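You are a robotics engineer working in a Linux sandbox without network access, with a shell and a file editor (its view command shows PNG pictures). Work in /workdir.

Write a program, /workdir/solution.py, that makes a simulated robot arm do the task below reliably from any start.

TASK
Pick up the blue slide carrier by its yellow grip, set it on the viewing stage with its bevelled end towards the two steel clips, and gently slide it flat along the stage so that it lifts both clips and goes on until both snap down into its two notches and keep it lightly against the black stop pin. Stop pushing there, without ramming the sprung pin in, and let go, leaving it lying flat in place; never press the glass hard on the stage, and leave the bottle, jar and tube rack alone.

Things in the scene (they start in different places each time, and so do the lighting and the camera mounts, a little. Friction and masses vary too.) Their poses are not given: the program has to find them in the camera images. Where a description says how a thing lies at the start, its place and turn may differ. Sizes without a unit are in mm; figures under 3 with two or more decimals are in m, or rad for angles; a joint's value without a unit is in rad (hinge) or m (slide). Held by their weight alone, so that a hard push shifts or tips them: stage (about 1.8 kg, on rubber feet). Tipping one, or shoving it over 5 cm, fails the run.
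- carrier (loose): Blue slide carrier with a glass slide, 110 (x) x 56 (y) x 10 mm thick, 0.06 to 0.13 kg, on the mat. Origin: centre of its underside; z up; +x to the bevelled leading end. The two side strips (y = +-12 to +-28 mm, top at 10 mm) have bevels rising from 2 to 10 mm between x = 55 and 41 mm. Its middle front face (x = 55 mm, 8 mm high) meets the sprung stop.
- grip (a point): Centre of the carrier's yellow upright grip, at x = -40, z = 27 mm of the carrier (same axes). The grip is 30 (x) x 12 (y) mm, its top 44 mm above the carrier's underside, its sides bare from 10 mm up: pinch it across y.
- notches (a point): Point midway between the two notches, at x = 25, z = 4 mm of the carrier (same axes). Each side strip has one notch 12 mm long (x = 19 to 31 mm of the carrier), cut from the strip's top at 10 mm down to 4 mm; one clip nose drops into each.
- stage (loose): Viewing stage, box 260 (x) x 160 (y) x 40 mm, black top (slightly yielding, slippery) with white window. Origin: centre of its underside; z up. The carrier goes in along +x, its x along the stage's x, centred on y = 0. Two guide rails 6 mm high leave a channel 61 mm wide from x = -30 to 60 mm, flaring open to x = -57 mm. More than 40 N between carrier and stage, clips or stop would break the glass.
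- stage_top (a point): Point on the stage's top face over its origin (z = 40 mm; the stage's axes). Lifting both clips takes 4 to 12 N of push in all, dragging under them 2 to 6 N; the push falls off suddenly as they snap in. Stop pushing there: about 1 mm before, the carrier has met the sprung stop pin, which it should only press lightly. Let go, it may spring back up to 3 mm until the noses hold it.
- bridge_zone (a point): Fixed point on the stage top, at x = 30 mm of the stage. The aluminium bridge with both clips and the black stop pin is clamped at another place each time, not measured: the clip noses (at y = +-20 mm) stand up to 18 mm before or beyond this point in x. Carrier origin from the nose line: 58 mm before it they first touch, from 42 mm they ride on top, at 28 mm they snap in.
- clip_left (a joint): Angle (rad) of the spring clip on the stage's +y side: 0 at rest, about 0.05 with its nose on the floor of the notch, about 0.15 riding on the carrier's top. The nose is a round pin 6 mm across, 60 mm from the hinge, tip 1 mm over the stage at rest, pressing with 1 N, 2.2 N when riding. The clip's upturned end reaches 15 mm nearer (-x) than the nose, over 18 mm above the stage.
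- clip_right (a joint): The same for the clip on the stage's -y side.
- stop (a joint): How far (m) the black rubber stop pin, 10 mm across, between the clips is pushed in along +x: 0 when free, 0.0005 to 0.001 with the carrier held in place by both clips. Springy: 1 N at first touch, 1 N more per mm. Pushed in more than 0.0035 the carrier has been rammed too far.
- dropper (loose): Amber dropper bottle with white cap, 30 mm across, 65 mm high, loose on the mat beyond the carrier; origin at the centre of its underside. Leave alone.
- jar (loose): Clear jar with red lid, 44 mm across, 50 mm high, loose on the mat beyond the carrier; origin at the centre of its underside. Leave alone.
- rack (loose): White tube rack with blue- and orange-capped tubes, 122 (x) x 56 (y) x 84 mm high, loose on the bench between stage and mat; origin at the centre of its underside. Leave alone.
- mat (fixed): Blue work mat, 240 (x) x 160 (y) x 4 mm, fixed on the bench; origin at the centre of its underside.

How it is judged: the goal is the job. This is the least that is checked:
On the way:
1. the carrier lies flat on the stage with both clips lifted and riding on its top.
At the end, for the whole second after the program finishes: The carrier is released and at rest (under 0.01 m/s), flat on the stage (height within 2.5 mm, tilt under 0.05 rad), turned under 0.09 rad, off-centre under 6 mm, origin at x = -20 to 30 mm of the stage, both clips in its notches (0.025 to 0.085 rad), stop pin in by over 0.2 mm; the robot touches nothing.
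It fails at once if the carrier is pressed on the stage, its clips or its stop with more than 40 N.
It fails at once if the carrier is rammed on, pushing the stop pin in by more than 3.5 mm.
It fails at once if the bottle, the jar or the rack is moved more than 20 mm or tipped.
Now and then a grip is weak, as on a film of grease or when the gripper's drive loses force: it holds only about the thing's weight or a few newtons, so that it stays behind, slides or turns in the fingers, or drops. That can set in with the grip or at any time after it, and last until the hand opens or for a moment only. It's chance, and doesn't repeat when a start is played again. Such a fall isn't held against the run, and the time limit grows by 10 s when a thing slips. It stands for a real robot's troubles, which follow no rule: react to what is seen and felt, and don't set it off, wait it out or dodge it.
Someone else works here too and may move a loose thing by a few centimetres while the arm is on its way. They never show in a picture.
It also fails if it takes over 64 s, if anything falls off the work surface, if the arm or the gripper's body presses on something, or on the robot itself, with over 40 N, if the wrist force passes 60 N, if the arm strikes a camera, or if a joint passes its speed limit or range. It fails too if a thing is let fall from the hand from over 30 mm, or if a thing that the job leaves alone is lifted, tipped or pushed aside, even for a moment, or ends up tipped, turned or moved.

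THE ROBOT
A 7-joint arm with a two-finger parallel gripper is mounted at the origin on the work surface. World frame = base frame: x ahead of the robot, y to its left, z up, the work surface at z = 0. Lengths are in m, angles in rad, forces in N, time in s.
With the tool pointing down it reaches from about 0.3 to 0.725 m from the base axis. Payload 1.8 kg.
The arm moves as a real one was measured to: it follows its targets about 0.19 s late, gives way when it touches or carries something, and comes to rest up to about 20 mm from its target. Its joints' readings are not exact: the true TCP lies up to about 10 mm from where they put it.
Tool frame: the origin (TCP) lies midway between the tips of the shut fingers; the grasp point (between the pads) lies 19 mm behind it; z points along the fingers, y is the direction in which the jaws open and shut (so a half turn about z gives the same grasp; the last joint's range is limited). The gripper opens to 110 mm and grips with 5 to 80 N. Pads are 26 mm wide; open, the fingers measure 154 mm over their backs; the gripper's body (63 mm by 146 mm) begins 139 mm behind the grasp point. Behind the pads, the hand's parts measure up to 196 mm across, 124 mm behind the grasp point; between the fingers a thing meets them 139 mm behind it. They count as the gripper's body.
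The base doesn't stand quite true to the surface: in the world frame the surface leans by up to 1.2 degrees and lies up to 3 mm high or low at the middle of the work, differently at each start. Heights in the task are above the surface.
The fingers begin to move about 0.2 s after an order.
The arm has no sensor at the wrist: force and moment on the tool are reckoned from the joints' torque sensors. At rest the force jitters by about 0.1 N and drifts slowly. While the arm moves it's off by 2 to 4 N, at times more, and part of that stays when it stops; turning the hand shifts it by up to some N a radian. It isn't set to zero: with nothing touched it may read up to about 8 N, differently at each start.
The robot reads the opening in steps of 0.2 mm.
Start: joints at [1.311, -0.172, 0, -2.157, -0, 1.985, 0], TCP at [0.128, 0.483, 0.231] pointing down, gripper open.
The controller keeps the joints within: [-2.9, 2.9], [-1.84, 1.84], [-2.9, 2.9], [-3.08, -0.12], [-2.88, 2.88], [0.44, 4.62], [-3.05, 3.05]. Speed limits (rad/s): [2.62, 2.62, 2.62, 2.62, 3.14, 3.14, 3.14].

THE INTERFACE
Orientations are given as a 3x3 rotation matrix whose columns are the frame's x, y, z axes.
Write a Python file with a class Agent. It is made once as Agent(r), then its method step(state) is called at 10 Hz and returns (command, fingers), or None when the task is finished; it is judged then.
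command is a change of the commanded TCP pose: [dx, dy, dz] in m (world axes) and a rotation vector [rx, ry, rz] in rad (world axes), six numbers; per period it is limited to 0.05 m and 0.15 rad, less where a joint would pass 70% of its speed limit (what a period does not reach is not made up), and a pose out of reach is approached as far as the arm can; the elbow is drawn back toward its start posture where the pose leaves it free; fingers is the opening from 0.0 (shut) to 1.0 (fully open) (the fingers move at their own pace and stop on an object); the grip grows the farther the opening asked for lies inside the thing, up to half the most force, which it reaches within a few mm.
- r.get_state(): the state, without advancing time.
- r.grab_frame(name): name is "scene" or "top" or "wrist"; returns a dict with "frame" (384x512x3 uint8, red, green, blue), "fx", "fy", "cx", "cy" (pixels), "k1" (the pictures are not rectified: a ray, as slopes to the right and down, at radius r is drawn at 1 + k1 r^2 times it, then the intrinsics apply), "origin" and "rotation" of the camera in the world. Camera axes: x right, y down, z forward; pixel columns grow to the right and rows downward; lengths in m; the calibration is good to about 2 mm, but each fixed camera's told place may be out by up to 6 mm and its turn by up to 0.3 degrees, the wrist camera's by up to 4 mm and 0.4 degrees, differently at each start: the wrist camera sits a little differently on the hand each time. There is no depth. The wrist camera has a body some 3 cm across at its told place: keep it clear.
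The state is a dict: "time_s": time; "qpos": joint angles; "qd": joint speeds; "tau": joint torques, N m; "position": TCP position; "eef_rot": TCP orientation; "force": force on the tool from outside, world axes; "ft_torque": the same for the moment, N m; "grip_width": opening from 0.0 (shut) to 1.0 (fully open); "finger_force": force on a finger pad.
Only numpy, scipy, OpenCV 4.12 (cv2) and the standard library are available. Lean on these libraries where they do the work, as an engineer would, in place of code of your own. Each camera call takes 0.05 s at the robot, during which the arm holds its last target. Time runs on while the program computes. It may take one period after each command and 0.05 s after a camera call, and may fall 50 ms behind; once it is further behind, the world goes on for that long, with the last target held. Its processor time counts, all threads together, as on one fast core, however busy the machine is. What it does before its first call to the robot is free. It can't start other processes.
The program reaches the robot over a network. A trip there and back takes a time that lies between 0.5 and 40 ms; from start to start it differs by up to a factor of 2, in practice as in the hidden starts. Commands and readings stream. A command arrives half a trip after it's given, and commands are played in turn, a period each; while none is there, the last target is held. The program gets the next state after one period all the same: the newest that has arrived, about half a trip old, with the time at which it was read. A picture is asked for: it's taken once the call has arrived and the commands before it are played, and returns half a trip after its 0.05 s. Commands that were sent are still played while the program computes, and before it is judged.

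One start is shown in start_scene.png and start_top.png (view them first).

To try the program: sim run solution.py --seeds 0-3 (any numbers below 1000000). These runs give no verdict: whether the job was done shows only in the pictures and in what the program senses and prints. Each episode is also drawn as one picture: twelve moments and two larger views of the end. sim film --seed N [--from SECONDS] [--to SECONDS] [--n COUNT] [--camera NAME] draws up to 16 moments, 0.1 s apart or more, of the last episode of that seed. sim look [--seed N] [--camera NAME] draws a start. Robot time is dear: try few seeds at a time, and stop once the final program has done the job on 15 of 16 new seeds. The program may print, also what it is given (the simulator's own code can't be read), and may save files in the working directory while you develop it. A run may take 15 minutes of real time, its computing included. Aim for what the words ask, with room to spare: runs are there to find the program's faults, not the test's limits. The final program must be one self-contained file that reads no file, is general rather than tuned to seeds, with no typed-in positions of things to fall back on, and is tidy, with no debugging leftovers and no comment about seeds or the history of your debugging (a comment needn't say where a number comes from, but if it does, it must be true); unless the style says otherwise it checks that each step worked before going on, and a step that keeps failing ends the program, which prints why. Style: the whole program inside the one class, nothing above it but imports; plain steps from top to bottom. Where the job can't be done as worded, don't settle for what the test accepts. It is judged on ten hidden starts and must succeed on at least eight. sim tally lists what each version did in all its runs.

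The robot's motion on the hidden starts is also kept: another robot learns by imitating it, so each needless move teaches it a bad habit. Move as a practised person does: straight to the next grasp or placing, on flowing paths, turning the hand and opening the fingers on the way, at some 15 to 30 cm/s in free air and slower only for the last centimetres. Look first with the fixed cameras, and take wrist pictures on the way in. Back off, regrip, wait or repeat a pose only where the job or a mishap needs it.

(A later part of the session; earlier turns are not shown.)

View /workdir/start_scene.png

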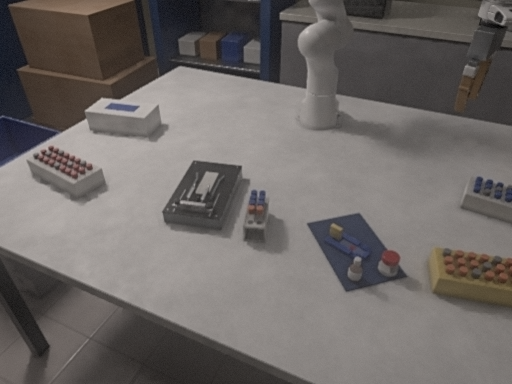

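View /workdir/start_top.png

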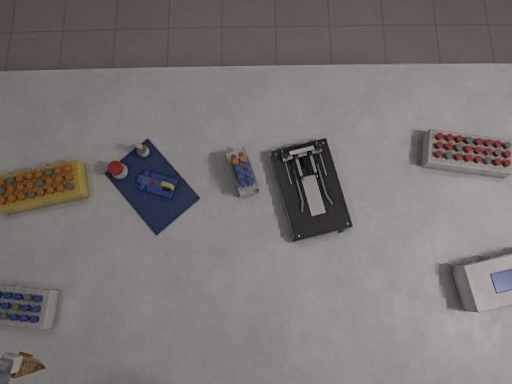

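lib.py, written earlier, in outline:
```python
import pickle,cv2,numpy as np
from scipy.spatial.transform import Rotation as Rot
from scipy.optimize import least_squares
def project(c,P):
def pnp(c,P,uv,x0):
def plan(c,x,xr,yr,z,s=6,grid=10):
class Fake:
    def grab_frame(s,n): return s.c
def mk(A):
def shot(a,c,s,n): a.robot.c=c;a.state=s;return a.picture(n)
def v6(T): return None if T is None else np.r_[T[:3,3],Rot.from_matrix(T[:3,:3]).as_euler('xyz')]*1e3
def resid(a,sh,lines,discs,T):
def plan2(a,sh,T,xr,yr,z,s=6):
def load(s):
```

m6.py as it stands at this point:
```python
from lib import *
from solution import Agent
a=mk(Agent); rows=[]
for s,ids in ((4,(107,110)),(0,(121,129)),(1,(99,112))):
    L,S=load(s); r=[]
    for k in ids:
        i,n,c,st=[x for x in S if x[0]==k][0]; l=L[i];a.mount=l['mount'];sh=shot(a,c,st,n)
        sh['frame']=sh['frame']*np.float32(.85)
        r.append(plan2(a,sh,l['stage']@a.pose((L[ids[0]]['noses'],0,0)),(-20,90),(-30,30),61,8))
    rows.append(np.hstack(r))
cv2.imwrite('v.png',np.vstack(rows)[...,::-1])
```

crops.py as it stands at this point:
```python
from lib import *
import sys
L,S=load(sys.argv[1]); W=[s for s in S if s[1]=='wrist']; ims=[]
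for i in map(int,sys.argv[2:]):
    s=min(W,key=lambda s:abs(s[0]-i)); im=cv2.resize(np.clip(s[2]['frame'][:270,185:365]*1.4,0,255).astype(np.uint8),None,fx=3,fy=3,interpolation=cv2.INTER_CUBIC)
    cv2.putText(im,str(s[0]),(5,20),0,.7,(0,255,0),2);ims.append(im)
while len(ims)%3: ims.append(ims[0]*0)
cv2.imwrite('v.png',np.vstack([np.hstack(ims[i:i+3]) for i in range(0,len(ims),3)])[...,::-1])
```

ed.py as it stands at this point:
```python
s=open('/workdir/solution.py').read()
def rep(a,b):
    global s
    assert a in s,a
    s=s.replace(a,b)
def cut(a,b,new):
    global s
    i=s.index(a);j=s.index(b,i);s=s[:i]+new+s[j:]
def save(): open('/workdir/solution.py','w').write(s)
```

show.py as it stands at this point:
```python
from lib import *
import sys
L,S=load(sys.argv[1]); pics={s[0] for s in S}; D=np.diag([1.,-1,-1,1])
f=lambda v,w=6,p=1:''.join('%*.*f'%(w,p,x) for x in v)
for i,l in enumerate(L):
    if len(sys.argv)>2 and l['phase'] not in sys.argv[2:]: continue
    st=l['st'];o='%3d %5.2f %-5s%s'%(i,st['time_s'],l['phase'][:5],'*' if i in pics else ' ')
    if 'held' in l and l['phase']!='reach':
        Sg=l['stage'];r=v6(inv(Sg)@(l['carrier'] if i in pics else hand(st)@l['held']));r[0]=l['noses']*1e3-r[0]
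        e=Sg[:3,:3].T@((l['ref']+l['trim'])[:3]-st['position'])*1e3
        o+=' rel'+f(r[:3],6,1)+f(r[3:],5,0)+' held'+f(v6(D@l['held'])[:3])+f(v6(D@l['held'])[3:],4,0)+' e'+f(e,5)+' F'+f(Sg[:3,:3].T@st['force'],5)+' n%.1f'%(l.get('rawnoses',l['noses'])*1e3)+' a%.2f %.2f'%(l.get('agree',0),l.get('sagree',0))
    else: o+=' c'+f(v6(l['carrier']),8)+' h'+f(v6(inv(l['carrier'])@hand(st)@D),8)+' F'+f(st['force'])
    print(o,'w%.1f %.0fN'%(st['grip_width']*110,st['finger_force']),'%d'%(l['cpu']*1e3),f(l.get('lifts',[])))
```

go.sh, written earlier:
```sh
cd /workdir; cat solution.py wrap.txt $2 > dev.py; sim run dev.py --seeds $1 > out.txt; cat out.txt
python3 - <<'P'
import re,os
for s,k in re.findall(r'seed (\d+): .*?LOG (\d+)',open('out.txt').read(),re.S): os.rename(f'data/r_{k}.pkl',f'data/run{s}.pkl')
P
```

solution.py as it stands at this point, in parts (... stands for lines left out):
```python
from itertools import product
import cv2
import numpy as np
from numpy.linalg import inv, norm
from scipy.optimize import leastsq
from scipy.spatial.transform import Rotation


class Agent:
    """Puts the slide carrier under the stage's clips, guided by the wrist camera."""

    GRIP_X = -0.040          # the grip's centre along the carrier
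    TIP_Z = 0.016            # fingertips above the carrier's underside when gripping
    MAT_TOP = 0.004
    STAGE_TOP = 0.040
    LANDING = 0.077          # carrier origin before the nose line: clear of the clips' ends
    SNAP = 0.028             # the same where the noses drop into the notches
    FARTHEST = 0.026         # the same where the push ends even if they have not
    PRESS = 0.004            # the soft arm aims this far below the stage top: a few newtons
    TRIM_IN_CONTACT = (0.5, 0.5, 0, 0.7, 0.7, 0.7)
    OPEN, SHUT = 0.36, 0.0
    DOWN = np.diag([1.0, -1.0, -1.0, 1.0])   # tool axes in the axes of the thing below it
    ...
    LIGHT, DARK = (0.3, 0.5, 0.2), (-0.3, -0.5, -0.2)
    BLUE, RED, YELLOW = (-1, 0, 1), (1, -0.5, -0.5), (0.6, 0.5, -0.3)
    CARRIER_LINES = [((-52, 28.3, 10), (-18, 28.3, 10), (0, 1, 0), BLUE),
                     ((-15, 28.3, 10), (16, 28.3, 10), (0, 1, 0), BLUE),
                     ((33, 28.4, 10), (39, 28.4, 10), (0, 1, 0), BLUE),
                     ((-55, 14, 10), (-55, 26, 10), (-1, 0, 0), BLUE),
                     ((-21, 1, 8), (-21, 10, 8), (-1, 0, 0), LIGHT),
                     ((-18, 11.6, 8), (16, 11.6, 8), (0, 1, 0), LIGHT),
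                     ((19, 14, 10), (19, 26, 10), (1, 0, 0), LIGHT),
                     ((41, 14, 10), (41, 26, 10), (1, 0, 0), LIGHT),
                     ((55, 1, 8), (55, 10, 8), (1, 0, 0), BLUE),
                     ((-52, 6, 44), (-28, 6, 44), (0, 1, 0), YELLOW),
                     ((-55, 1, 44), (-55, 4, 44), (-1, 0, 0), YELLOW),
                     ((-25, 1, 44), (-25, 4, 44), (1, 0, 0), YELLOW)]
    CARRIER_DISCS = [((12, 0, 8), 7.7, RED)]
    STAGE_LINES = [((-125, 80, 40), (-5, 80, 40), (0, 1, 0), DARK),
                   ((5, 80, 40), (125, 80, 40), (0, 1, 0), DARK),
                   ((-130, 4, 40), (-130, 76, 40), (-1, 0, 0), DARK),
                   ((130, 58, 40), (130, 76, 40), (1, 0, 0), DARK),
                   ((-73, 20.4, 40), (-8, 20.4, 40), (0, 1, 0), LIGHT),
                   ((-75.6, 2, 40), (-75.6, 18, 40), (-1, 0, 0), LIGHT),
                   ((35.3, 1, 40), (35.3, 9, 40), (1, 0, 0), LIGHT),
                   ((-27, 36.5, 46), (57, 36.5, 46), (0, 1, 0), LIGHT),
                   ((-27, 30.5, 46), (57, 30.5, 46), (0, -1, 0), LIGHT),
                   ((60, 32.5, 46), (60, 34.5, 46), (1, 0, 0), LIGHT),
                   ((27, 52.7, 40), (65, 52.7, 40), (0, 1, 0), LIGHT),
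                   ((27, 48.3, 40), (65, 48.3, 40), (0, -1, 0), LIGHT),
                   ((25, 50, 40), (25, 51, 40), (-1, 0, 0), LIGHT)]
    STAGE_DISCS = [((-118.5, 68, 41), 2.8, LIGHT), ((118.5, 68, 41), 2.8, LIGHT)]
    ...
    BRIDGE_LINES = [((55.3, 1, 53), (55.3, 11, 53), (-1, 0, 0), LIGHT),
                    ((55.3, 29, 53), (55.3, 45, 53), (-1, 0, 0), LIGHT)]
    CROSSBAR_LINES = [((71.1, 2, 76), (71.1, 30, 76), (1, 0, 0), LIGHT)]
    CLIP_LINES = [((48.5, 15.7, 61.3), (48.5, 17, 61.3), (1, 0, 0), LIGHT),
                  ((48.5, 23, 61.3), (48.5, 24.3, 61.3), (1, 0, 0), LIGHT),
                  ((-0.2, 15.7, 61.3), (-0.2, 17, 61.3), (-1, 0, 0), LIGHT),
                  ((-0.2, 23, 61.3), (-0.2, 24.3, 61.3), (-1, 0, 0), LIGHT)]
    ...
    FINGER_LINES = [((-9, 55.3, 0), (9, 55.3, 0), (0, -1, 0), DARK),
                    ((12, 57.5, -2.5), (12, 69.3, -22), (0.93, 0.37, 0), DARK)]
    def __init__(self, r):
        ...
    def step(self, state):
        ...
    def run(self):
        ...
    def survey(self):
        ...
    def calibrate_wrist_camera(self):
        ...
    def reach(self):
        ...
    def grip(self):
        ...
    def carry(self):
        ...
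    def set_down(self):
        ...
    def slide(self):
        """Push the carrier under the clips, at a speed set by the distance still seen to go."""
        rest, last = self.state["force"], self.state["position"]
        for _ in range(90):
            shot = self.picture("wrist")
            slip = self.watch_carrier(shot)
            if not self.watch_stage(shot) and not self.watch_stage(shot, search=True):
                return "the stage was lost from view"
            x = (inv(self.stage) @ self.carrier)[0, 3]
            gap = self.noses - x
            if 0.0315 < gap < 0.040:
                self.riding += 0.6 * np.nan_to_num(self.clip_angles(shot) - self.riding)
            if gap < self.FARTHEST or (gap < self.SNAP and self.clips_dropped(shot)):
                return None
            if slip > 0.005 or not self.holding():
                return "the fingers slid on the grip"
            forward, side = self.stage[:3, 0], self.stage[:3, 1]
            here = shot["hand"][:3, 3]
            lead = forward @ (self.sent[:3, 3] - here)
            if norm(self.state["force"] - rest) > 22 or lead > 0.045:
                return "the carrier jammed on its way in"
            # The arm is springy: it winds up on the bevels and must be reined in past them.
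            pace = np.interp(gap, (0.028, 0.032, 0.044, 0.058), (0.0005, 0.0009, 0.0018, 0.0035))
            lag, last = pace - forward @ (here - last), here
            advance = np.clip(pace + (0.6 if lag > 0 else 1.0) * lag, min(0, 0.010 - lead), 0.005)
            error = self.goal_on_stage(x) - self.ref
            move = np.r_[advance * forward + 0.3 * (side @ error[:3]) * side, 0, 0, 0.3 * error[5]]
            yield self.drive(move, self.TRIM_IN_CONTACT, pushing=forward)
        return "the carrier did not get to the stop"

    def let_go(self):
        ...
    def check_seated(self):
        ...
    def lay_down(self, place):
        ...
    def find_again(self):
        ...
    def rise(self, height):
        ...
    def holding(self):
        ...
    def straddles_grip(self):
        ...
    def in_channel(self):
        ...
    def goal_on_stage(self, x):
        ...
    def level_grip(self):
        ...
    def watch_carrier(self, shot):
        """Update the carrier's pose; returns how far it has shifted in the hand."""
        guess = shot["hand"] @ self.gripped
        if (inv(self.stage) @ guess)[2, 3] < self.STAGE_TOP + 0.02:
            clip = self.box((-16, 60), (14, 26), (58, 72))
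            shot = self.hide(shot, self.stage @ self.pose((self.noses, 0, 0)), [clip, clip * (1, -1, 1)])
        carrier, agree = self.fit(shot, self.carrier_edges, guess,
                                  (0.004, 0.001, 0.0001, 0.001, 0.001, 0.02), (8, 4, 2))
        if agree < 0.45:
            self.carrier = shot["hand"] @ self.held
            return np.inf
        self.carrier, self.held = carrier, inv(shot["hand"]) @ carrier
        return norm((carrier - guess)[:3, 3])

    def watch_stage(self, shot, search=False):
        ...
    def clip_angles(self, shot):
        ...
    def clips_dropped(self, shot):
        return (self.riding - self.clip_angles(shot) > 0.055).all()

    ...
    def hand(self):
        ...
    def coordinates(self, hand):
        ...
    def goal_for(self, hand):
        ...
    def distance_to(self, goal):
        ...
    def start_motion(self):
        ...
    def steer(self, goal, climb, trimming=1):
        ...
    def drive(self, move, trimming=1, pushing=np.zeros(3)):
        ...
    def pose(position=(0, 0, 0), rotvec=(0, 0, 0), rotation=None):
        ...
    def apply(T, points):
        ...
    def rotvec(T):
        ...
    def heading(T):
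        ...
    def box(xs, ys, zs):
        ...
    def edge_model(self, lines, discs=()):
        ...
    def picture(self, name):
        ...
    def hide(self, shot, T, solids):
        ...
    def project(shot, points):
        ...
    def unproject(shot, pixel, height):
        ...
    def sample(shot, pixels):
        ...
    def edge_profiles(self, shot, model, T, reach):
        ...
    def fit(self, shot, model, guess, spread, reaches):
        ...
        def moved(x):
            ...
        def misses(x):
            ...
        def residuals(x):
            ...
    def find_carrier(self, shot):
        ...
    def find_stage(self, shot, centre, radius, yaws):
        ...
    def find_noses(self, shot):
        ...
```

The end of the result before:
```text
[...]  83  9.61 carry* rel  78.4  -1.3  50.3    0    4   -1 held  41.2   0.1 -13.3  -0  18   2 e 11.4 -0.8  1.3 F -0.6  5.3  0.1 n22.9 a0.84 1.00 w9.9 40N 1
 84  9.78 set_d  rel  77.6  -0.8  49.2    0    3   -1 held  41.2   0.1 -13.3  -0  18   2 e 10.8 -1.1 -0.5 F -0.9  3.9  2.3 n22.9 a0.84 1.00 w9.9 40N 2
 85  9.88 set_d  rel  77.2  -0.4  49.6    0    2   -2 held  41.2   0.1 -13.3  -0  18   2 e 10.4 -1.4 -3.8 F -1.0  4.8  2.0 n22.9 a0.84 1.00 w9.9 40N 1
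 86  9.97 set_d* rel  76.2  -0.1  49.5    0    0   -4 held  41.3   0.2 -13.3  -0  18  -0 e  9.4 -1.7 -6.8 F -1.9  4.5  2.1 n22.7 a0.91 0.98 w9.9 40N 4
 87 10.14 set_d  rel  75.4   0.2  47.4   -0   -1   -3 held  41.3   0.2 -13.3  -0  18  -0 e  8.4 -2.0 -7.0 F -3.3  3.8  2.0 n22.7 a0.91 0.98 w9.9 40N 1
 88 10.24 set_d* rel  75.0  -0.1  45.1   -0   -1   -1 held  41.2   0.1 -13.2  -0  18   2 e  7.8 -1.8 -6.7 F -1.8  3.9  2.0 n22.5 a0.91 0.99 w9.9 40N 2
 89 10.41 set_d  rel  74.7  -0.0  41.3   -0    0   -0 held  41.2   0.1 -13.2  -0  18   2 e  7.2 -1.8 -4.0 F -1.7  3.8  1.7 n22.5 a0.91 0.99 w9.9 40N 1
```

```bash
cd /workdir; cat > m6.py <<'E'
from lib import *
from solution import Agent
import sys
a=mk(Agent); rows=[]
for s in sys.argv[1:]:
    L,S=load(s); r=[];W=[x for x in S if L[x[0]]['phase'] in('slide','rise')]
    d=lambda x:(L[x[0]]['noses']-(inv(L[x[0]]['stage'])@L[x[0]]['carrier'])[0,3])*1e3
    pr=[]
    for i,n,c,st in (min(W,key=lambda x:abs(d(x)-32)),W[-1]):
        l=L[i];a.mount=l['mount'];sh=shot(a,c,st,n);sh['frame']=sh['frame']*np.float32(.85)
        r.append(plan2(a,sh,l['stage']@a.pose((l['noses'],0,0)),(-20,80),(-30,30),61,7))
    g=[x[...,1].astype(np.float32) for x in r]
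    def sh_(x0,x1,y0,y1):
        A=g[0][(30-y1)*7:(30-y0)*7,(x0+20)*7:(x1+20)*7];B=g[1][(30-y1)*7-14:(30-y0)*7+14,(x0+20)*7-21:(x1+20)*7+21]
        p=cv2.minMaxLoc(cv2.matchTemplate(cv2.medianBlur(B,5),cv2.medianBlur(A,5),cv2.TM_CCOEFF_NORMED))[3];return np.array([p[0]-21,14-p[1]])/7
    print(s,'tipL',sh_(-15,8,14,27),'tipR',sh_(-15,8,-27,-15),'barrels',sh_(55,66,-27,27))
    rows.append(np.hstack(r))
cv2.imwrite('v2.png',np.vstack(rows[:4])[...,::-1])
E
python3 m6.py 5 6 7 8 0 1; python3 crops.py 8 51 59 63
```

View /workdir/v2.png

View /workdir/v.png

```text
5 tipL [-1.43 -0.14] tipR [-1.43  0.71] barrels [0.   0.14]
6 tipL [-1.43 -0.14] tipR [-1.    1.29] barrels [0.29 0.  ]
7 tipL [-1.29 -0.14] tipR [-1.14  1.14] barrels [0.14 0.  ]
8 tipL [-1.29  0.  ] tipR [-1.57  1.  ] barrels [ 0.   -0.14]
0 tipL [-2.  0.] tipR [-2.  1.] barrels [-0.57  0.  ]
1 tipL [-1.    0.14] tipR [-1.    1.14] barrels [0.57 0.14]
```

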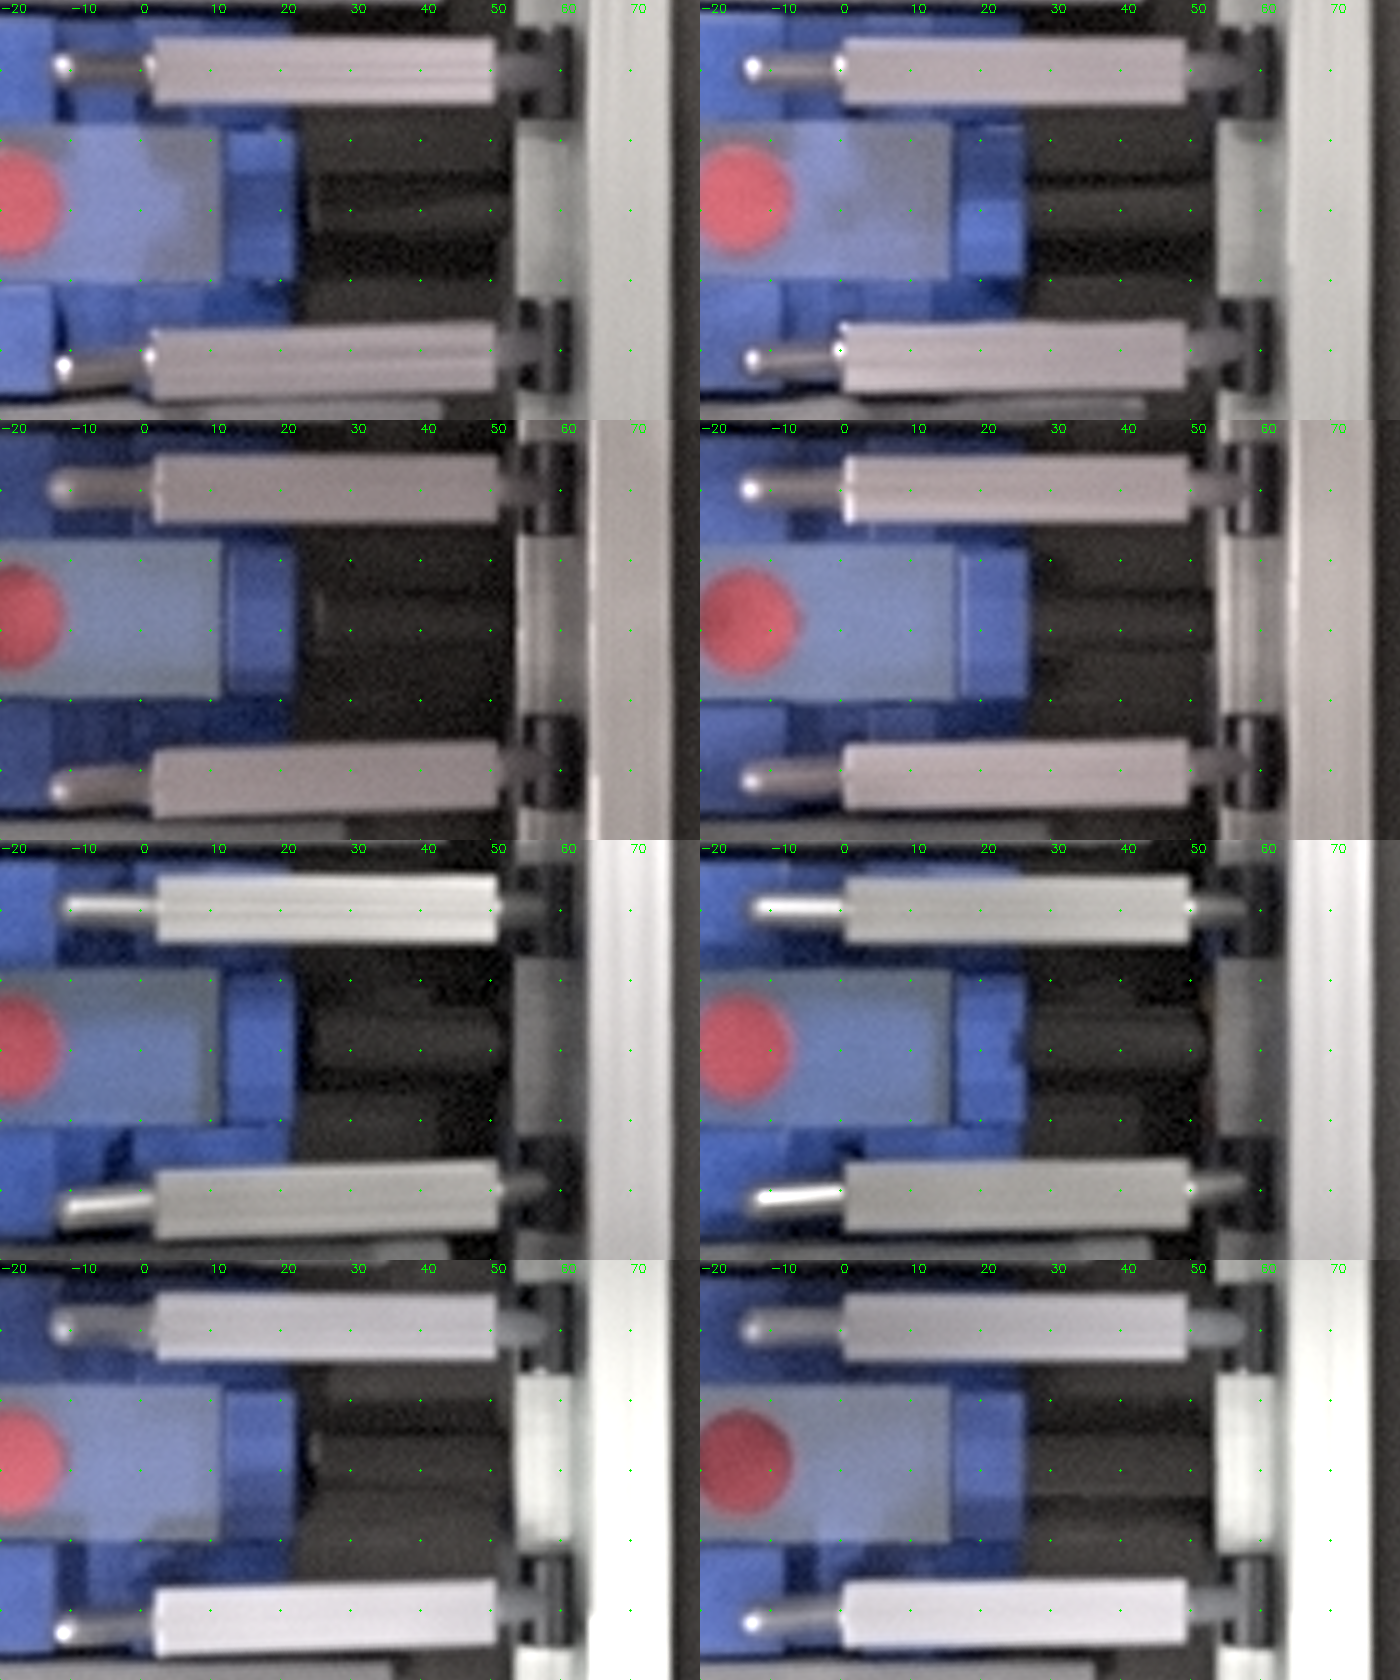

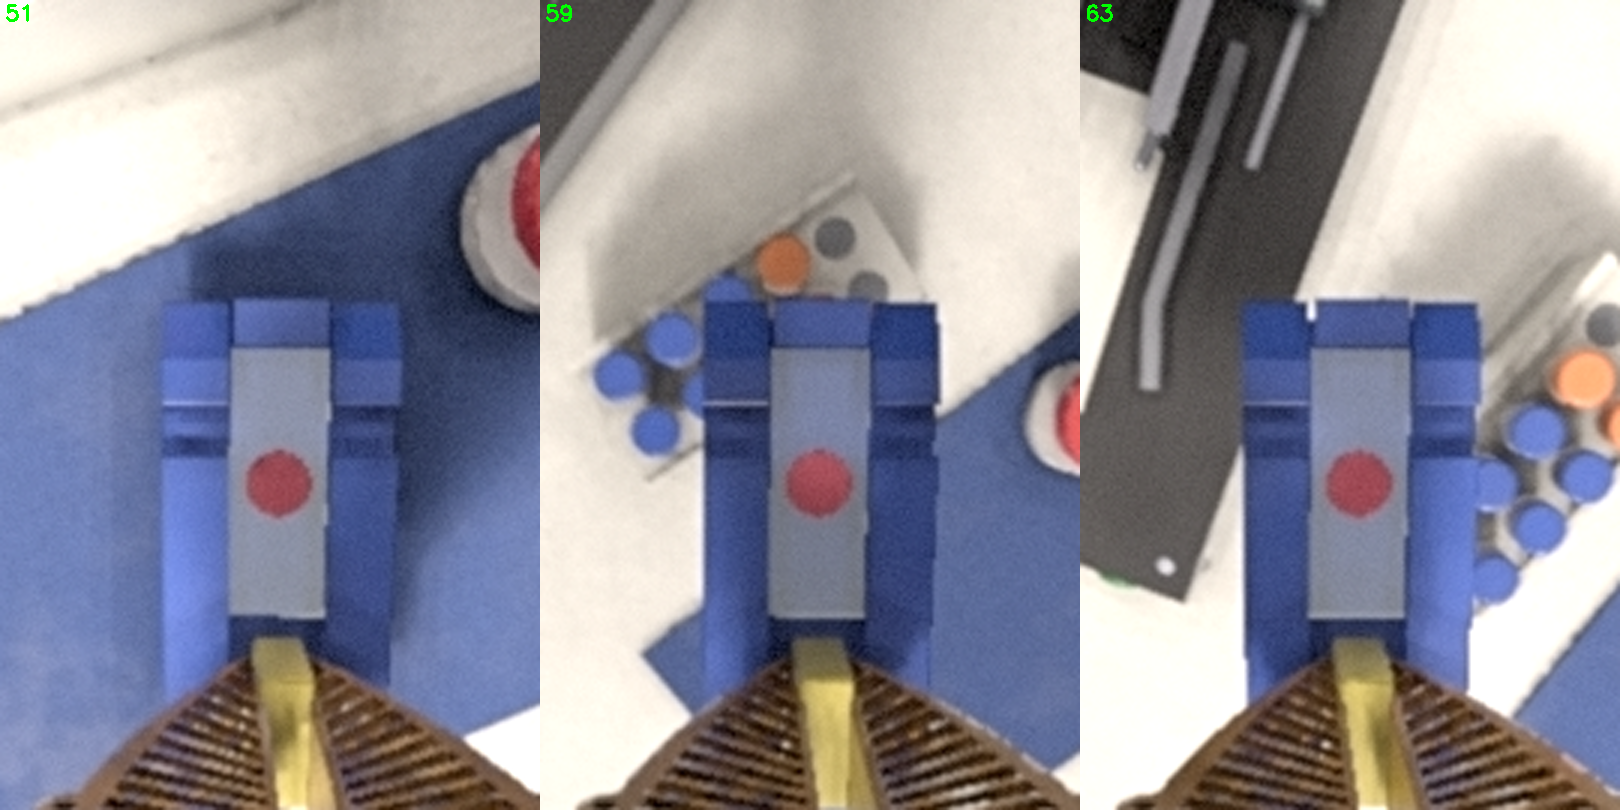

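```bash
cd /workdir; python3 - <<'E'
from ed import *
rep('> 0.055).all()','> 0.045).all()'); rep('if agree < 0.45:','if agree < 0.35:'); rep('TIP_Z = 0.016','TIP_Z = 0.017')
rep('min(0, 0.010 - lead)','min(0, 0.011 - lead)')
save()
E
cat > weak.txt <<'E'
Logged = Agent
class Agent(Logged):
    weak=0; n_=0
    def step(s, st):
        o=super().step(st)
        if o is None: return o
        mode={60863:'lift',28002:'slide',71458:'air'}.get(int(abs(s.shots[0][2]['origin'][0])*1e7)%100000,'air')
        ph=s.log[-1]['phase']
        if s.weak==0 and (mode=='lift' and ph=='carry' or mode=='slide' and ph=='slide' or mode=='air' and ph=='carry' and st['position'][2]>.06): s.weak=1; print('WEAK',mode,st['time_s'])
        if s.weak==1:
            if o[1]>0: s.weak=2
            else: o=(o[0],11.9/110)
        return o
E
bash go.sh 9-11 weak.txt; for s in 9 10 11; do python3 show.py $s | grep -v "w9.9\|w39.5\|w10.1 40" | cut -c1-88,104- | head -32; done
```

```text
seed 9: ran (23.03 s)
  peaks : {'wrist_N': 8.66, 'joint_speed': 0.21}; upsets: ['stage was moved 22 mm at 10.8 s']
    WEAK lift 3.7583
    Trying again: the carrier shifted in the fingers
    END t21.1 gap 27.7 mingap -69.9 y -0.3 z 40.4 yaw 0.009 nose 47.5 ride [0.141 0.146] clips [6.6 5. ]
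    Done: the carrier is seated under both clips.
seed 10: ran (15.41 s)
  peaks : {'wrist_N': 4.36, 'joint_speed': 0.35}
    WEAK slide 10.5417
    Stopped: the fingers did not open
seed 11: ran (26.74 s)
  peaks : {'wrist_N': 6.4, 'joint_speed': 0.24}
    WEAK air 5.4917
    Trying again: the carrier shifted in the fingers
    END t24.8 gap 28.4 mingap -0.1 y -0.8 z 37.5 yaw 0.006 nose 29.4 ride [0.15  0.144] clips [5.4 5.9]
    Done: the carrier is seated under both clips.
3 run
  0  0.00 reach* c   615.1   301.8     4.0     2.1    -0.3   208.7 h  -438.9   277.9   2  4.5  1102.3 F  -0.5  -0.2   0.5 w109.9 0N 100 
  1  0.27 reach  c   615.1   301.8     4.0     2.1    -0.3   208.7 h  -438.9   277.9   2  4.6  1102.3 F  -0.7  -0.4   0.6 w109.9 0N 1 
  2  0.37 reach  c   615.1   301.8     4.0     2.1    -0.3   208.7 h  -438.0   277.4   2  4.6  1100.1 F  -1.5  -2.0   0.2 w109.9 0N 1 
  3  0.47 reach  c   615.1   301.8     4.0     2.1    -0.3   208.7 h  -432.5   274.4   2  5.1  1084.2 F  -4.7  -0.1  -2.0 w87.3 0N 1 
  4  0.57 reach  c   615.1   301.8     4.0     2.1    -0.3   208.7 h  -419.7   266.9   2  6.1  1048.4 F  -4.2   1.6  -4.5 w50.3 0N 1 
  5  0.67 reach  c   615.1   301.8     4.0     2.1    -0.3   208.7 h  -399.6   254.5   2  7.2   995.8 F  -3.1  -0.6  -1.1 w40.9 0N 1 
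  6  0.77 reach  c   615.1   301.8     4.0     2.1    -0.3   208.7 h  -375.0   237.9   2  7.6   934.3 F  -3.4  -0.1  -0.2 w39.7 0N 1 
  7  0.87 reach  c   615.1   301.8     4.0     2.1    -0.3   208.7 h  -350.3   219.0   2  7.9   869.8 F  -2.0  -0.1  -2.0 w39.7 0N 1 
 33  3.66 grip   c   613.9   299.3     6.1    -7.8     0.6   228.3 h   -38.1     1.8      0.7    -2.3 F  -1.5  -2.0  -0.3 w16.9 0N 0 
 36  4.08 carry  rel -67.8 436.1   7.6    7   -1   64 held  37.6  -0.2 -16.7   0   0   5.3 F -0.8 -1.0 -3.0 n45.0 a0.82 0.98 w11.3 9N 1 
 37  4.17 carry* rel -67.9 437.3   9.0    6   -3   62 held  37.3   0.1 -16.8   0  -0   3.6 F -3.4 -1.9 -4.6 n45.0 a0.81 0.98 w11.8 1N 19 
 38  4.34 carry  rel -71.2 438.6  17.0    6  -15   64 held  37.3   0.1 -16.8   0  -0   3.2 F -3.0 -1.6 -2.7 n45.0 a0.81 0.98 w12.0 1N 1 
 39  4.44 carry* rel -69.9 439.6  24.7    5  -22   69 held  34.2   0.9 -16.8   0   0   7.6 F -2.7 -1.6 -4.9 n45.0 a0.39 0.98 w12.0 1N 25 
 40  4.61 carry* rel -69.9 439.6  24.7    5  -22   69 held  34.2   0.9 -16.8   0   0   7.9 F -2.6 -3.2 -3.2 n45.0 a0.00 0.98 w12.0 0N 86 
 41  4.77 carry  rel -66.9 438.9  62.5    5  -23   70 held  34.2   0.9 -16.8   0   0   7.9 F -2.6 -2.7 -0.8 n45.0 a0.00 0.98 w12.0 0N 1 
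 42  4.87 carry  rel -67.0 439.0  70.4    7  -23   70 held  34.2   0.9 -16.8   0   0   7.7 F -2.1 -2.3 -0.5 n45.0 a0.00 0.98 w12.0 0N 1 
 43  4.97 carry  rel -68.8 439.2  74.4    9  -22   69 held  34.2   0.9 -16.8   0   0   7.6 F -3.7 -1.7 -0.6 n45.0 a0.00 0.98 w12.0 0N 1 
 44  5.07 carry  rel -71.1 438.8  74.6   11  -21   67 held  34.2   0.9 -16.8   0   0   7.8 F -5.0 -0.8 -1.8 n45.0 a0.00 0.98 w12.0 0N 1 
 45  5.17 carry  rel -72.8 438.1  70.5   11  -17   65 held  34.2   0.9 -16.8   0   0   7.9 F -3.7 -0.6 -0.1 n45.0 a0.00 0.98 w12.0 0N 1 
 46  5.27 carry  rel -73.0 437.4  63.9    9  -10   64 held  34.2   0.9 -16.8   0   0   7.5 F -4.5 -2.1  0.7 n45.0 a0.00 0.98 w12.0 0N 1 
 47  5.37 carry  rel -72.4 437.0  56.9    6   -2   65 held  34.2   0.9 -16.8   0   0   7.8 F -1.8 -2.4 -0.1 n45.0 a0.00 0.98 w12.0 0N 1 
 48  5.47 carry  rel -71.8 436.8  50.7    4    5   66 held  34.2   0.9 -16.8   0   0   7.9 F -2.5 -3.5 -1.4 n45.0 a0.00 0.98 w12.0 0N 1 
 49  5.57 carry  rel -71.1 436.7  45.5    2   11   68 held  34.2   0.9 -16.8   0   0   7.8 F -3.0 -0.4  1.0 n45.0 a0.00 0.98 w12.0 0N 1 
 50  5.67 carry  rel -70.1 436.4  40.8    0   17   69 held  34.2   0.9 -16.8   0   0   7.4 F -0.7 -2.1 -0.3 n45.0 a0.00 0.98 w12.0 0N 0 
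 51  5.77 carry  rel -69.3 436.1  36.5   -1   20   69 held  34.2   0.9 -16.8   0   0   7.2 F -1.3 -1.7  0.1 n45.0 a0.00 0.98 w12.0 0N 0 
 52  5.87 carry  rel -69.9 436.6  32.6   -1   20   69 held  34.2   0.9 -16.8   0   0   7.8 F -4.6 -1.1 -0.9 n45.0 a0.00 0.98 w12.0 0N 1 
 53  5.97 carry  rel -70.7 437.1  28.7   -2   17   69 held  34.2   0.9 -16.8   0   0   7.2 F -4.5  0.6 -0.4 n45.0 a0.00 0.98 w12.0 0N 2 
 54  6.07 carry  rel -70.6 437.1  24.1   -2   13   69 held  34.2   0.9 -16.8   0   0   7.1 F -3.4 -2.0  0.4 n45.0 a0.00 0.98 w12.0 0N 1 
 55  6.17 carry  rel -69.6 437.1  19.8   -2   10   68 held  34.2   0.9 -16.8   0   0   7.7 F -2.8 -2.1 -0.0 n45.0 a0.00 0.98 w12.0 0N 1 
 56  6.27 carry  rel -68.8 437.2  16.4   -1    6   68 held  34.2   0.9 -16.8   0   0   7.5 F -1.5 -3.2  0.5 n45.0 a0.00 0.98 w12.0 1N 0 
 57  6.37 carry  rel -68.3 437.3  14.0   -1    3   68 held  34.2   0.9 -16.8   0   0   7.1 F -2.8 -3.1 -0.3 n45.0 a0.00 0.98 w12.0 1N 0 
 58  6.47 let_g  rel -68.1 437.3  12.7   -0    1   68 held  34.2   0.9 -16.8   0   0   7.1 F -1.6 -2.6  0.5 n45.0 a0.00 0.98 w12.0 1N 1 
  0  0.00 reach* c   575.0  -266.1     4.1     0.8    -0.1   542.6 h     3.7   871.8   2  3.3   768.5 F   1.5   3.1   1.8 w109.9 0N 135 
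  1  0.28 reach  c   575.0  -266.1     4.1     0.8    -0.1   542.6 h     3.7   871.8   2  3.2   768.4 F   1.6   3.3   2.0 w109.9 0N 1 
  2  0.38 reach  c   575.0  -266.1     4.1     0.8    -0.1   542.6 h     3.7   871.1   2  4.3   767.5 F   0.8   4.2   3.1 w109.9 0N 1 
  3  0.47 reach  c   575.0  -266.1     4.1     0.8    -0.1   542.6 h     4.2   866.2   2  8.2   759.4 F  -0.2   5.3   0.5 w87.3 0N 1 
  4  0.57 reach  c   575.0  -266.1     4.1     0.8    -0.1   542.6 h     5.3   853.5   2 12.9   738.9 F  -1.6   4.8   2.9 w50.3 0N 1 
  5  0.68 reach  c   575.0  -266.1     4.1     0.8    -0.1   542.6 h     7.4   832.0   2 15.0   713.1 F  -0.2   4.7   2.3 w40.9 0N 1 
  6  0.78 reach  c   575.0  -266.1     4.1     0.8    -0.1   542.6 h     9.9   804.3   2 12.4   686.0 F  -0.9   4.4   0.6 w39.7 0N 3 
  7  0.88 reach  c   575.0  -266.1     4.1     0.8    -0.1   542.6 h    11.2   774.2   2  7.4   659.1 F  -0.5   4.1   0.3 w39.7 0N 1 
 48  5.17 grip   c   577.8  -270.5     7.3    -1.4     2.3   554.5 h   -36.0    -2.5    -12.0    -2.8 F  -0.4   3.9   4.6 w16.9 1N 1 
 93 10.93 slide* rel  74.3   0.6  39.9   -1   -5    6 held  37.7   0.7 -14.2   0  22  16.3 F -1.2  4.3  6.0 n47.3 a0.99 0.99 w11.5 8N 29 
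 94 11.10 slide* rel  71.3  -0.6  40.0   -1   -7   -4 held  37.6   0.5 -14.2  -0  22   8.3 F -1.3  5.1  4.0 n47.1 a1.00 0.99 w12.0 1N 19 
 95 11.27 slide* rel  66.1  -1.2  40.0   -0   -8  -12 held  37.7   0.2 -14.2  -0  22   4.2 F -1.0  4.5  3.8 n46.6 a1.00 0.98 w12.0 1N 30 
 96 11.43 slide* rel  60.9  -1.1  39.8    0  -10  -15 held  37.5   0.1 -14.2  -0  22   4.9 F  0.3  3.7  4.2 n46.6 a0.99 1.00 w12.0 1N 24 
 97 11.60 slide* rel  57.6  -0.6  39.2   -0  -10  -21 held  37.1   0.1 -14.1  -0  22   2.3 F  0.5  4.3  3.5 n46.7 a0.94 0.97 w12.0 1N 28 
 98 11.77 slide* rel  56.3  -0.1  38.3   -1  -10  -22 held  36.5   0.1 -14.1  -0  22   1.5 F -1.0  4.3  4.2 n46.7 a0.81 0.98 w12.0 1N 27 
 99 11.93 slide* rel  55.7   0.3  38.0   -1  -10  -16 held  35.9   0.0 -14.1  -0  22   5.2 F -3.6  4.2  4.8 n46.8 a0.79 0.97 w12.0 2N 24 
100 12.10 slide* rel  55.6   0.4  37.9   -1  -10  -17 held  33.6  -0.1 -14.1  -0  22   2.1 F -1.7  4.1  5.3 n46.7 a0.72 0.98 w12.0 2N 24 
101 12.27 slide* rel  48.0   0.3  37.5   -1  -10  -20 held  36.3  -0.3 -14.2  -0  22  -4.6 F -0.5  2.3  1.4 n46.7 a0.39 0.97 w12.0 1N 18 
102 12.43 let_g* rel  41.6   0.6  36.0   -0  -10  -17 held  36.3  -0.3 -14.2  -0  22  -4.0 F  0.7  3.1  3.3 n46.3 a0.32 0.96 w12.0 1N 30 
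103 12.60 let_g  rel  38.4   1.0  34.9   -0  -10  -14 held  36.3  -0.3 -14.2  -0  22  -4.2 F -0.3  5.2  2.6 n46.3 a0.32 0.96 w12.0 0N 1 
104 12.70 let_g  rel  38.4   1.6  34.7   -0  -10  -12 held  36.3  -0.3 -14.2  -0  22  -4.3 F  1.1  4.0  3.2 n46.3 a0.32 0.96 w12.0 0N 1 
105 12.80 let_g  rel  38.7   2.2  34.8   -2  -10   -9 held  36.3  -0.3 -14.2  -0  22  -4.3 F  1.3  3.1  4.8 n46.3 a0.32 0.96 w21.0 35N 1 
106 12.90 let_g  rel  38.7   2.2  34.8   -2  -10   -9 held  36.3  -0.3 -14.2  -0  22  -4.3 F  1.1  2.8  5.1 n46.3 a0.32 0.96 w21.0 35N 1 
107 13.00 let_g  rel  38.7   2.2  34.8   -2  -10   -9 held  36.3  -0.3 -14.2  -0  22  -4.3 F  1.1  2.7  5.4 n46.3 a0.32 0.96 w21.0 35N 1 
108 13.10 let_g  rel  38.7   2.2  34.8   -2  -10   -9 held  36.3  -0.3 -14.2  -0  22  -4.3 F  1.0  2.9  5.5 n46.3 a0.32 0.96 w21.0 35N 0 
109 13.20 let_g  rel  38.7   2.2  34.8   -3  -10   -9 held  36.3  -0.3 -14.2  -0  22  -4.3 F  0.9  2.8  6.0 n46.3 a0.32 0.96 w21.0 35N 1 
110 13.30 let_g  rel  38.7   2.2  34.8   -3  -10   -9 held  36.3  -0.3 -14.2  -0  22  -4.3 F  0.8  2.9  5.9 n46.3 a0.32 0.96 w21.0 35N 0 
111 13.40 let_g  rel  38.7   2.2  34.8   -3  -10   -9 held  36.3  -0.3 -14.2  -0  22  -4.3 F  0.8  3.0  5.6 n46.3 a0.32 0.96 w21.0 35N 0 
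112 13.50 let_g  rel  38.7   2.2  34.8   -3  -11   -9 held  36.3  -0.3 -14.2  -0  22  -4.3 F  0.9  3.1  5.8 n46.3 a0.32 0.96 w21.0 35N 0 
113 13.60 let_g  rel  38.7   2.2  34.8   -3  -11   -8 held  36.3  -0.3 -14.2  -0  22  -4.3 F  0.9  3.1  6.1 n46.3 a0.32 0.96 w21.0 35N 1 
114 13.70 let_g  rel  38.6   2.2  34.8   -3  -11   -8 held  36.3  -0.3 -14.2  -0  22  -4.3 F  0.6  3.2  6.1 n46.3 a0.32 0.96 w21.0 35N 1 
115 13.80 let_g  rel  38.6   2.2  34.8   -4  -11   -8 held  36.3  -0.3 -14.2  -0  22  -4.3 F  0.8  3.0  6.2 n46.3 a0.32 0.96 w21.0 35N 1 
  0  0.00 reach* c   441.9  -133.9     4.0     0.2    -0.8  -907.4 h  -678.4   132.2   2  2.3  2218.4 F  -1.5   1.5  -1.9 w109.9 0N 150 
  1  0.28 reach  c   441.9  -133.9     4.0     0.2    -0.8  -907.4 h  -678.4   132.2   2  2.3  2218.4 F  -1.3   1.5  -1.7 w109.9 0N 0 
  2  0.38 reach  c   441.9  -133.9     4.0     0.2    -0.8  -907.4 h  -677.7   132.2   2  3.4  2213.8 F  -2.1   1.9  -0.8 w109.9 0N 1 
  3  0.48 reach  c   441.9  -133.9     4.0     0.2    -0.8  -907.4 h  -672.6   132.2   2  7.5  2186.2 F  -3.3   0.4   0.1 w87.3 0N 1 
  4  0.58 reach  c   441.9  -133.9     4.0     0.2    -0.8  -907.4 h  -659.6   131.5   2 12.5  2131.4 F  -5.1   3.0  -2.2 w50.3 0N 1 
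  5  0.68 reach  c   441.9  -133.9     4.0     0.2    -0.8  -907.4 h  -638.6   130.1   2 15.2  2053.5 F  -3.2   1.9  -0.3 w40.9 0N 1 
  6  0.78 reach  c   441.9  -133.9     4.0     0.2    -0.8  -907.4 h  -611.5   128.2   2 13.3  1963.6 F  -0.3   2.0  -1.8 w39.7 0N 1 
  7  0.88 reach  c   441.9  -133.9     4.0     0.2    -0.8  -907.4 h  -582.0   124.5   2 10.0  1868.9 F  -3.3   1.8  -1.4 w39.7 0N 1 
 40  4.44 grip   c   453.6  -136.0     3.5    -1.0    -0.8  -888.0 h   -38.7     0.6      0.5    -0.7 F  -2.3   2.4  -0.5 w16.9 0N 1 
 51  5.85 carry  rel -15.4-379.0 134.7   26   -1 -553 held  38.0   0.1 -16.7  -0  -0  -9.2 F -1.6  0.6 -0.5 n29.0 a0.78 0.91 w11.8 1N 1 
 52  5.95 carry  rel -11.5-363.2 150.0   26   -8 -528 held  38.0   0.1 -16.7  -0  -0  -9.7 F -1.2 -0.4 -1.7 n29.0 a0.78 0.91 w12.0 1N 2 
 53  6.05 carry  rel  -6.2-343.7 158.7   20  -15 -494 held  38.0   0.1 -16.7  -0  -0  -9.1 F -3.3 -0.0 -0.3 n29.0 a0.78 0.91 w12.0 0N 1 
 54  6.15 carry* rel  -0.1-316.5 161.3   15  -21 -450 held  38.0   0.1 -16.7  -0  -0  -9.5 F -3.2  0.5  1.5 n29.0 a0.00 0.91 w12.0 0N 7 
 55  6.32 carry* rel  -0.1-316.5 161.3   15  -21 -450 held  38.0   0.1 -16.7  -0  -0  -9.3 F -3.5  3.0 -1.7 n29.0 a0.00 0.91 w12.0 0N 12 
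 56  6.48 carry  rel  22.0-252.5 156.3    1  -19 -356 held  38.0   0.1 -16.7  -0  -0  -9.9 F -3.6  2.4 -2.2 n29.0 a0.00 0.91 w12.0 0N 0 
 57  6.58 carry  rel  23.6-248.8 155.3   -1  -17 -349 held  38.0   0.1 -16.7  -0  -0  -9.4 F -3.0  2.2 -0.5 n29.0 a0.00 0.91 w12.0 0N 0 
 58  6.68 carry  rel  23.6-247.9 154.7   -1  -16 -348 held  38.0   0.1 -16.7  -0  -0  -9.7 F -4.3  2.3 -0.6 n29.0 a0.00 0.91 w12.0 0N 2 
 59  6.78 carry  rel  23.1-249.0 154.0   -1  -14 -351 held  38.0   0.1 -16.7  -0  -0  -9.2 F -4.8  3.9 -1.2 n29.0 a0.00 0.91 w12.0 0N 1 
 60  6.88 carry  rel  21.0-255.3 153.4    1  -11 -367 held  38.0   0.1 -16.7  -0  -0  -9.6 F -4.2  4.7  0.3 n29.0 a0.00 0.91 w12.0 0N 2 
 61  6.98 carry  rel  15.9-270.1 153.3    6   -6 -404 held  38.0   0.1 -16.7  -0  -0  -9.5 F -4.2  5.3 -0.6 n29.0 a0.00 0.91 w12.0 0N 2 
 62  7.08 carry  rel   8.9-293.0 153.0   12    0 -451 held  38.0   0.1 -16.7  -0  -0  -9.5 F -3.0  4.7 -0.3 n29.0 a0.00 0.91 w12.0 0N 1 
 63  7.18 carry  rel   1.6-322.0 152.7   15    3 -497 held  38.0   0.1 -16.7  -0  -0  -9.7 F -5.1  3.1 -0.7 n29.0 a0.00 0.91 w12.0 0N 1 
 64  7.28 carry  rel  -4.0-351.9 152.3   16    5 -540 held  38.0   0.1 -16.7  -0  -0  -9.5 F -3.5  2.6  0.2 n29.0 a0.00 0.91 w12.0 0N 0 
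 65  7.38 carry  rel  -8.0-377.7 152.2   17    6 -577 held  38.0   0.1 -16.7  -0  -0  -9.8 F -4.0  4.1  1.3 n29.0 a0.00 0.91 w12.0 0N 1 
 66  7.48 carry  rel -10.0-397.9 151.0   16    8 -606 held  38.0   0.1 -16.7  -0  -0  -9.1 F -2.2  2.8 -0.0 n29.0 a0.00 0.91 w12.0 0N 1 
 67  7.58 carry  rel  -9.8-412.4 146.2   11   14 -628 held  38.0   0.1 -16.7  -0  -0  -9.6 F -2.9  2.2 -0.9 n29.0 a0.00 0.91 w12.0 0N 1 
 68  7.68 carry  rel -11.8-420.6 138.2    7   16 -639 held  38.0   0.1 -16.7  -0  -0  -9.6 F -3.7  2.4  0.7 n29.0 a0.00 0.91 w12.0 0N 0 
 69  7.78 carry  rel -13.9-422.3 125.9    4   15 -640 held  38.0   0.1 -16.7  -0  -0  -9.7 F -0.9  1.6  0.7 n29.0 a0.00 0.91 w12.0 0N 0 
 70  7.88 carry  rel -14.5-421.0 110.3   -1   14 -637 held  38.0   0.1 -16.7  -0  -0  -9.7 F -3.6  2.6  0.6 n29.0 a0.00 0.91 w12.0 0N 0 
 71  7.98 carry  rel -13.9-419.5  94.5   -6   14 -632 held  38.0   0.1 -16.7  -0  -0  -9.2 F -2.5  0.6  0.4 n29.0 a0.00 0.91 w12.0 0N 0 
 72  8.08 carry  rel -13.3-418.5  81.2  -10   14 -629 held  38.0   0.1 -16.7  -0  -0  -9.9 F -0.9  3.2 -0.3 n29.0 a0.00 0.91 w12.0 0N 1 
 73  8.18 carry  rel -13.3-418.0  71.5  -11   13 -626 held  38.0   0.1 -16.7  -0  -0  -9.3 F -1.5  3.5 -0.6 n29.0 a0.00 0.91 w12.0 0N 1
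```

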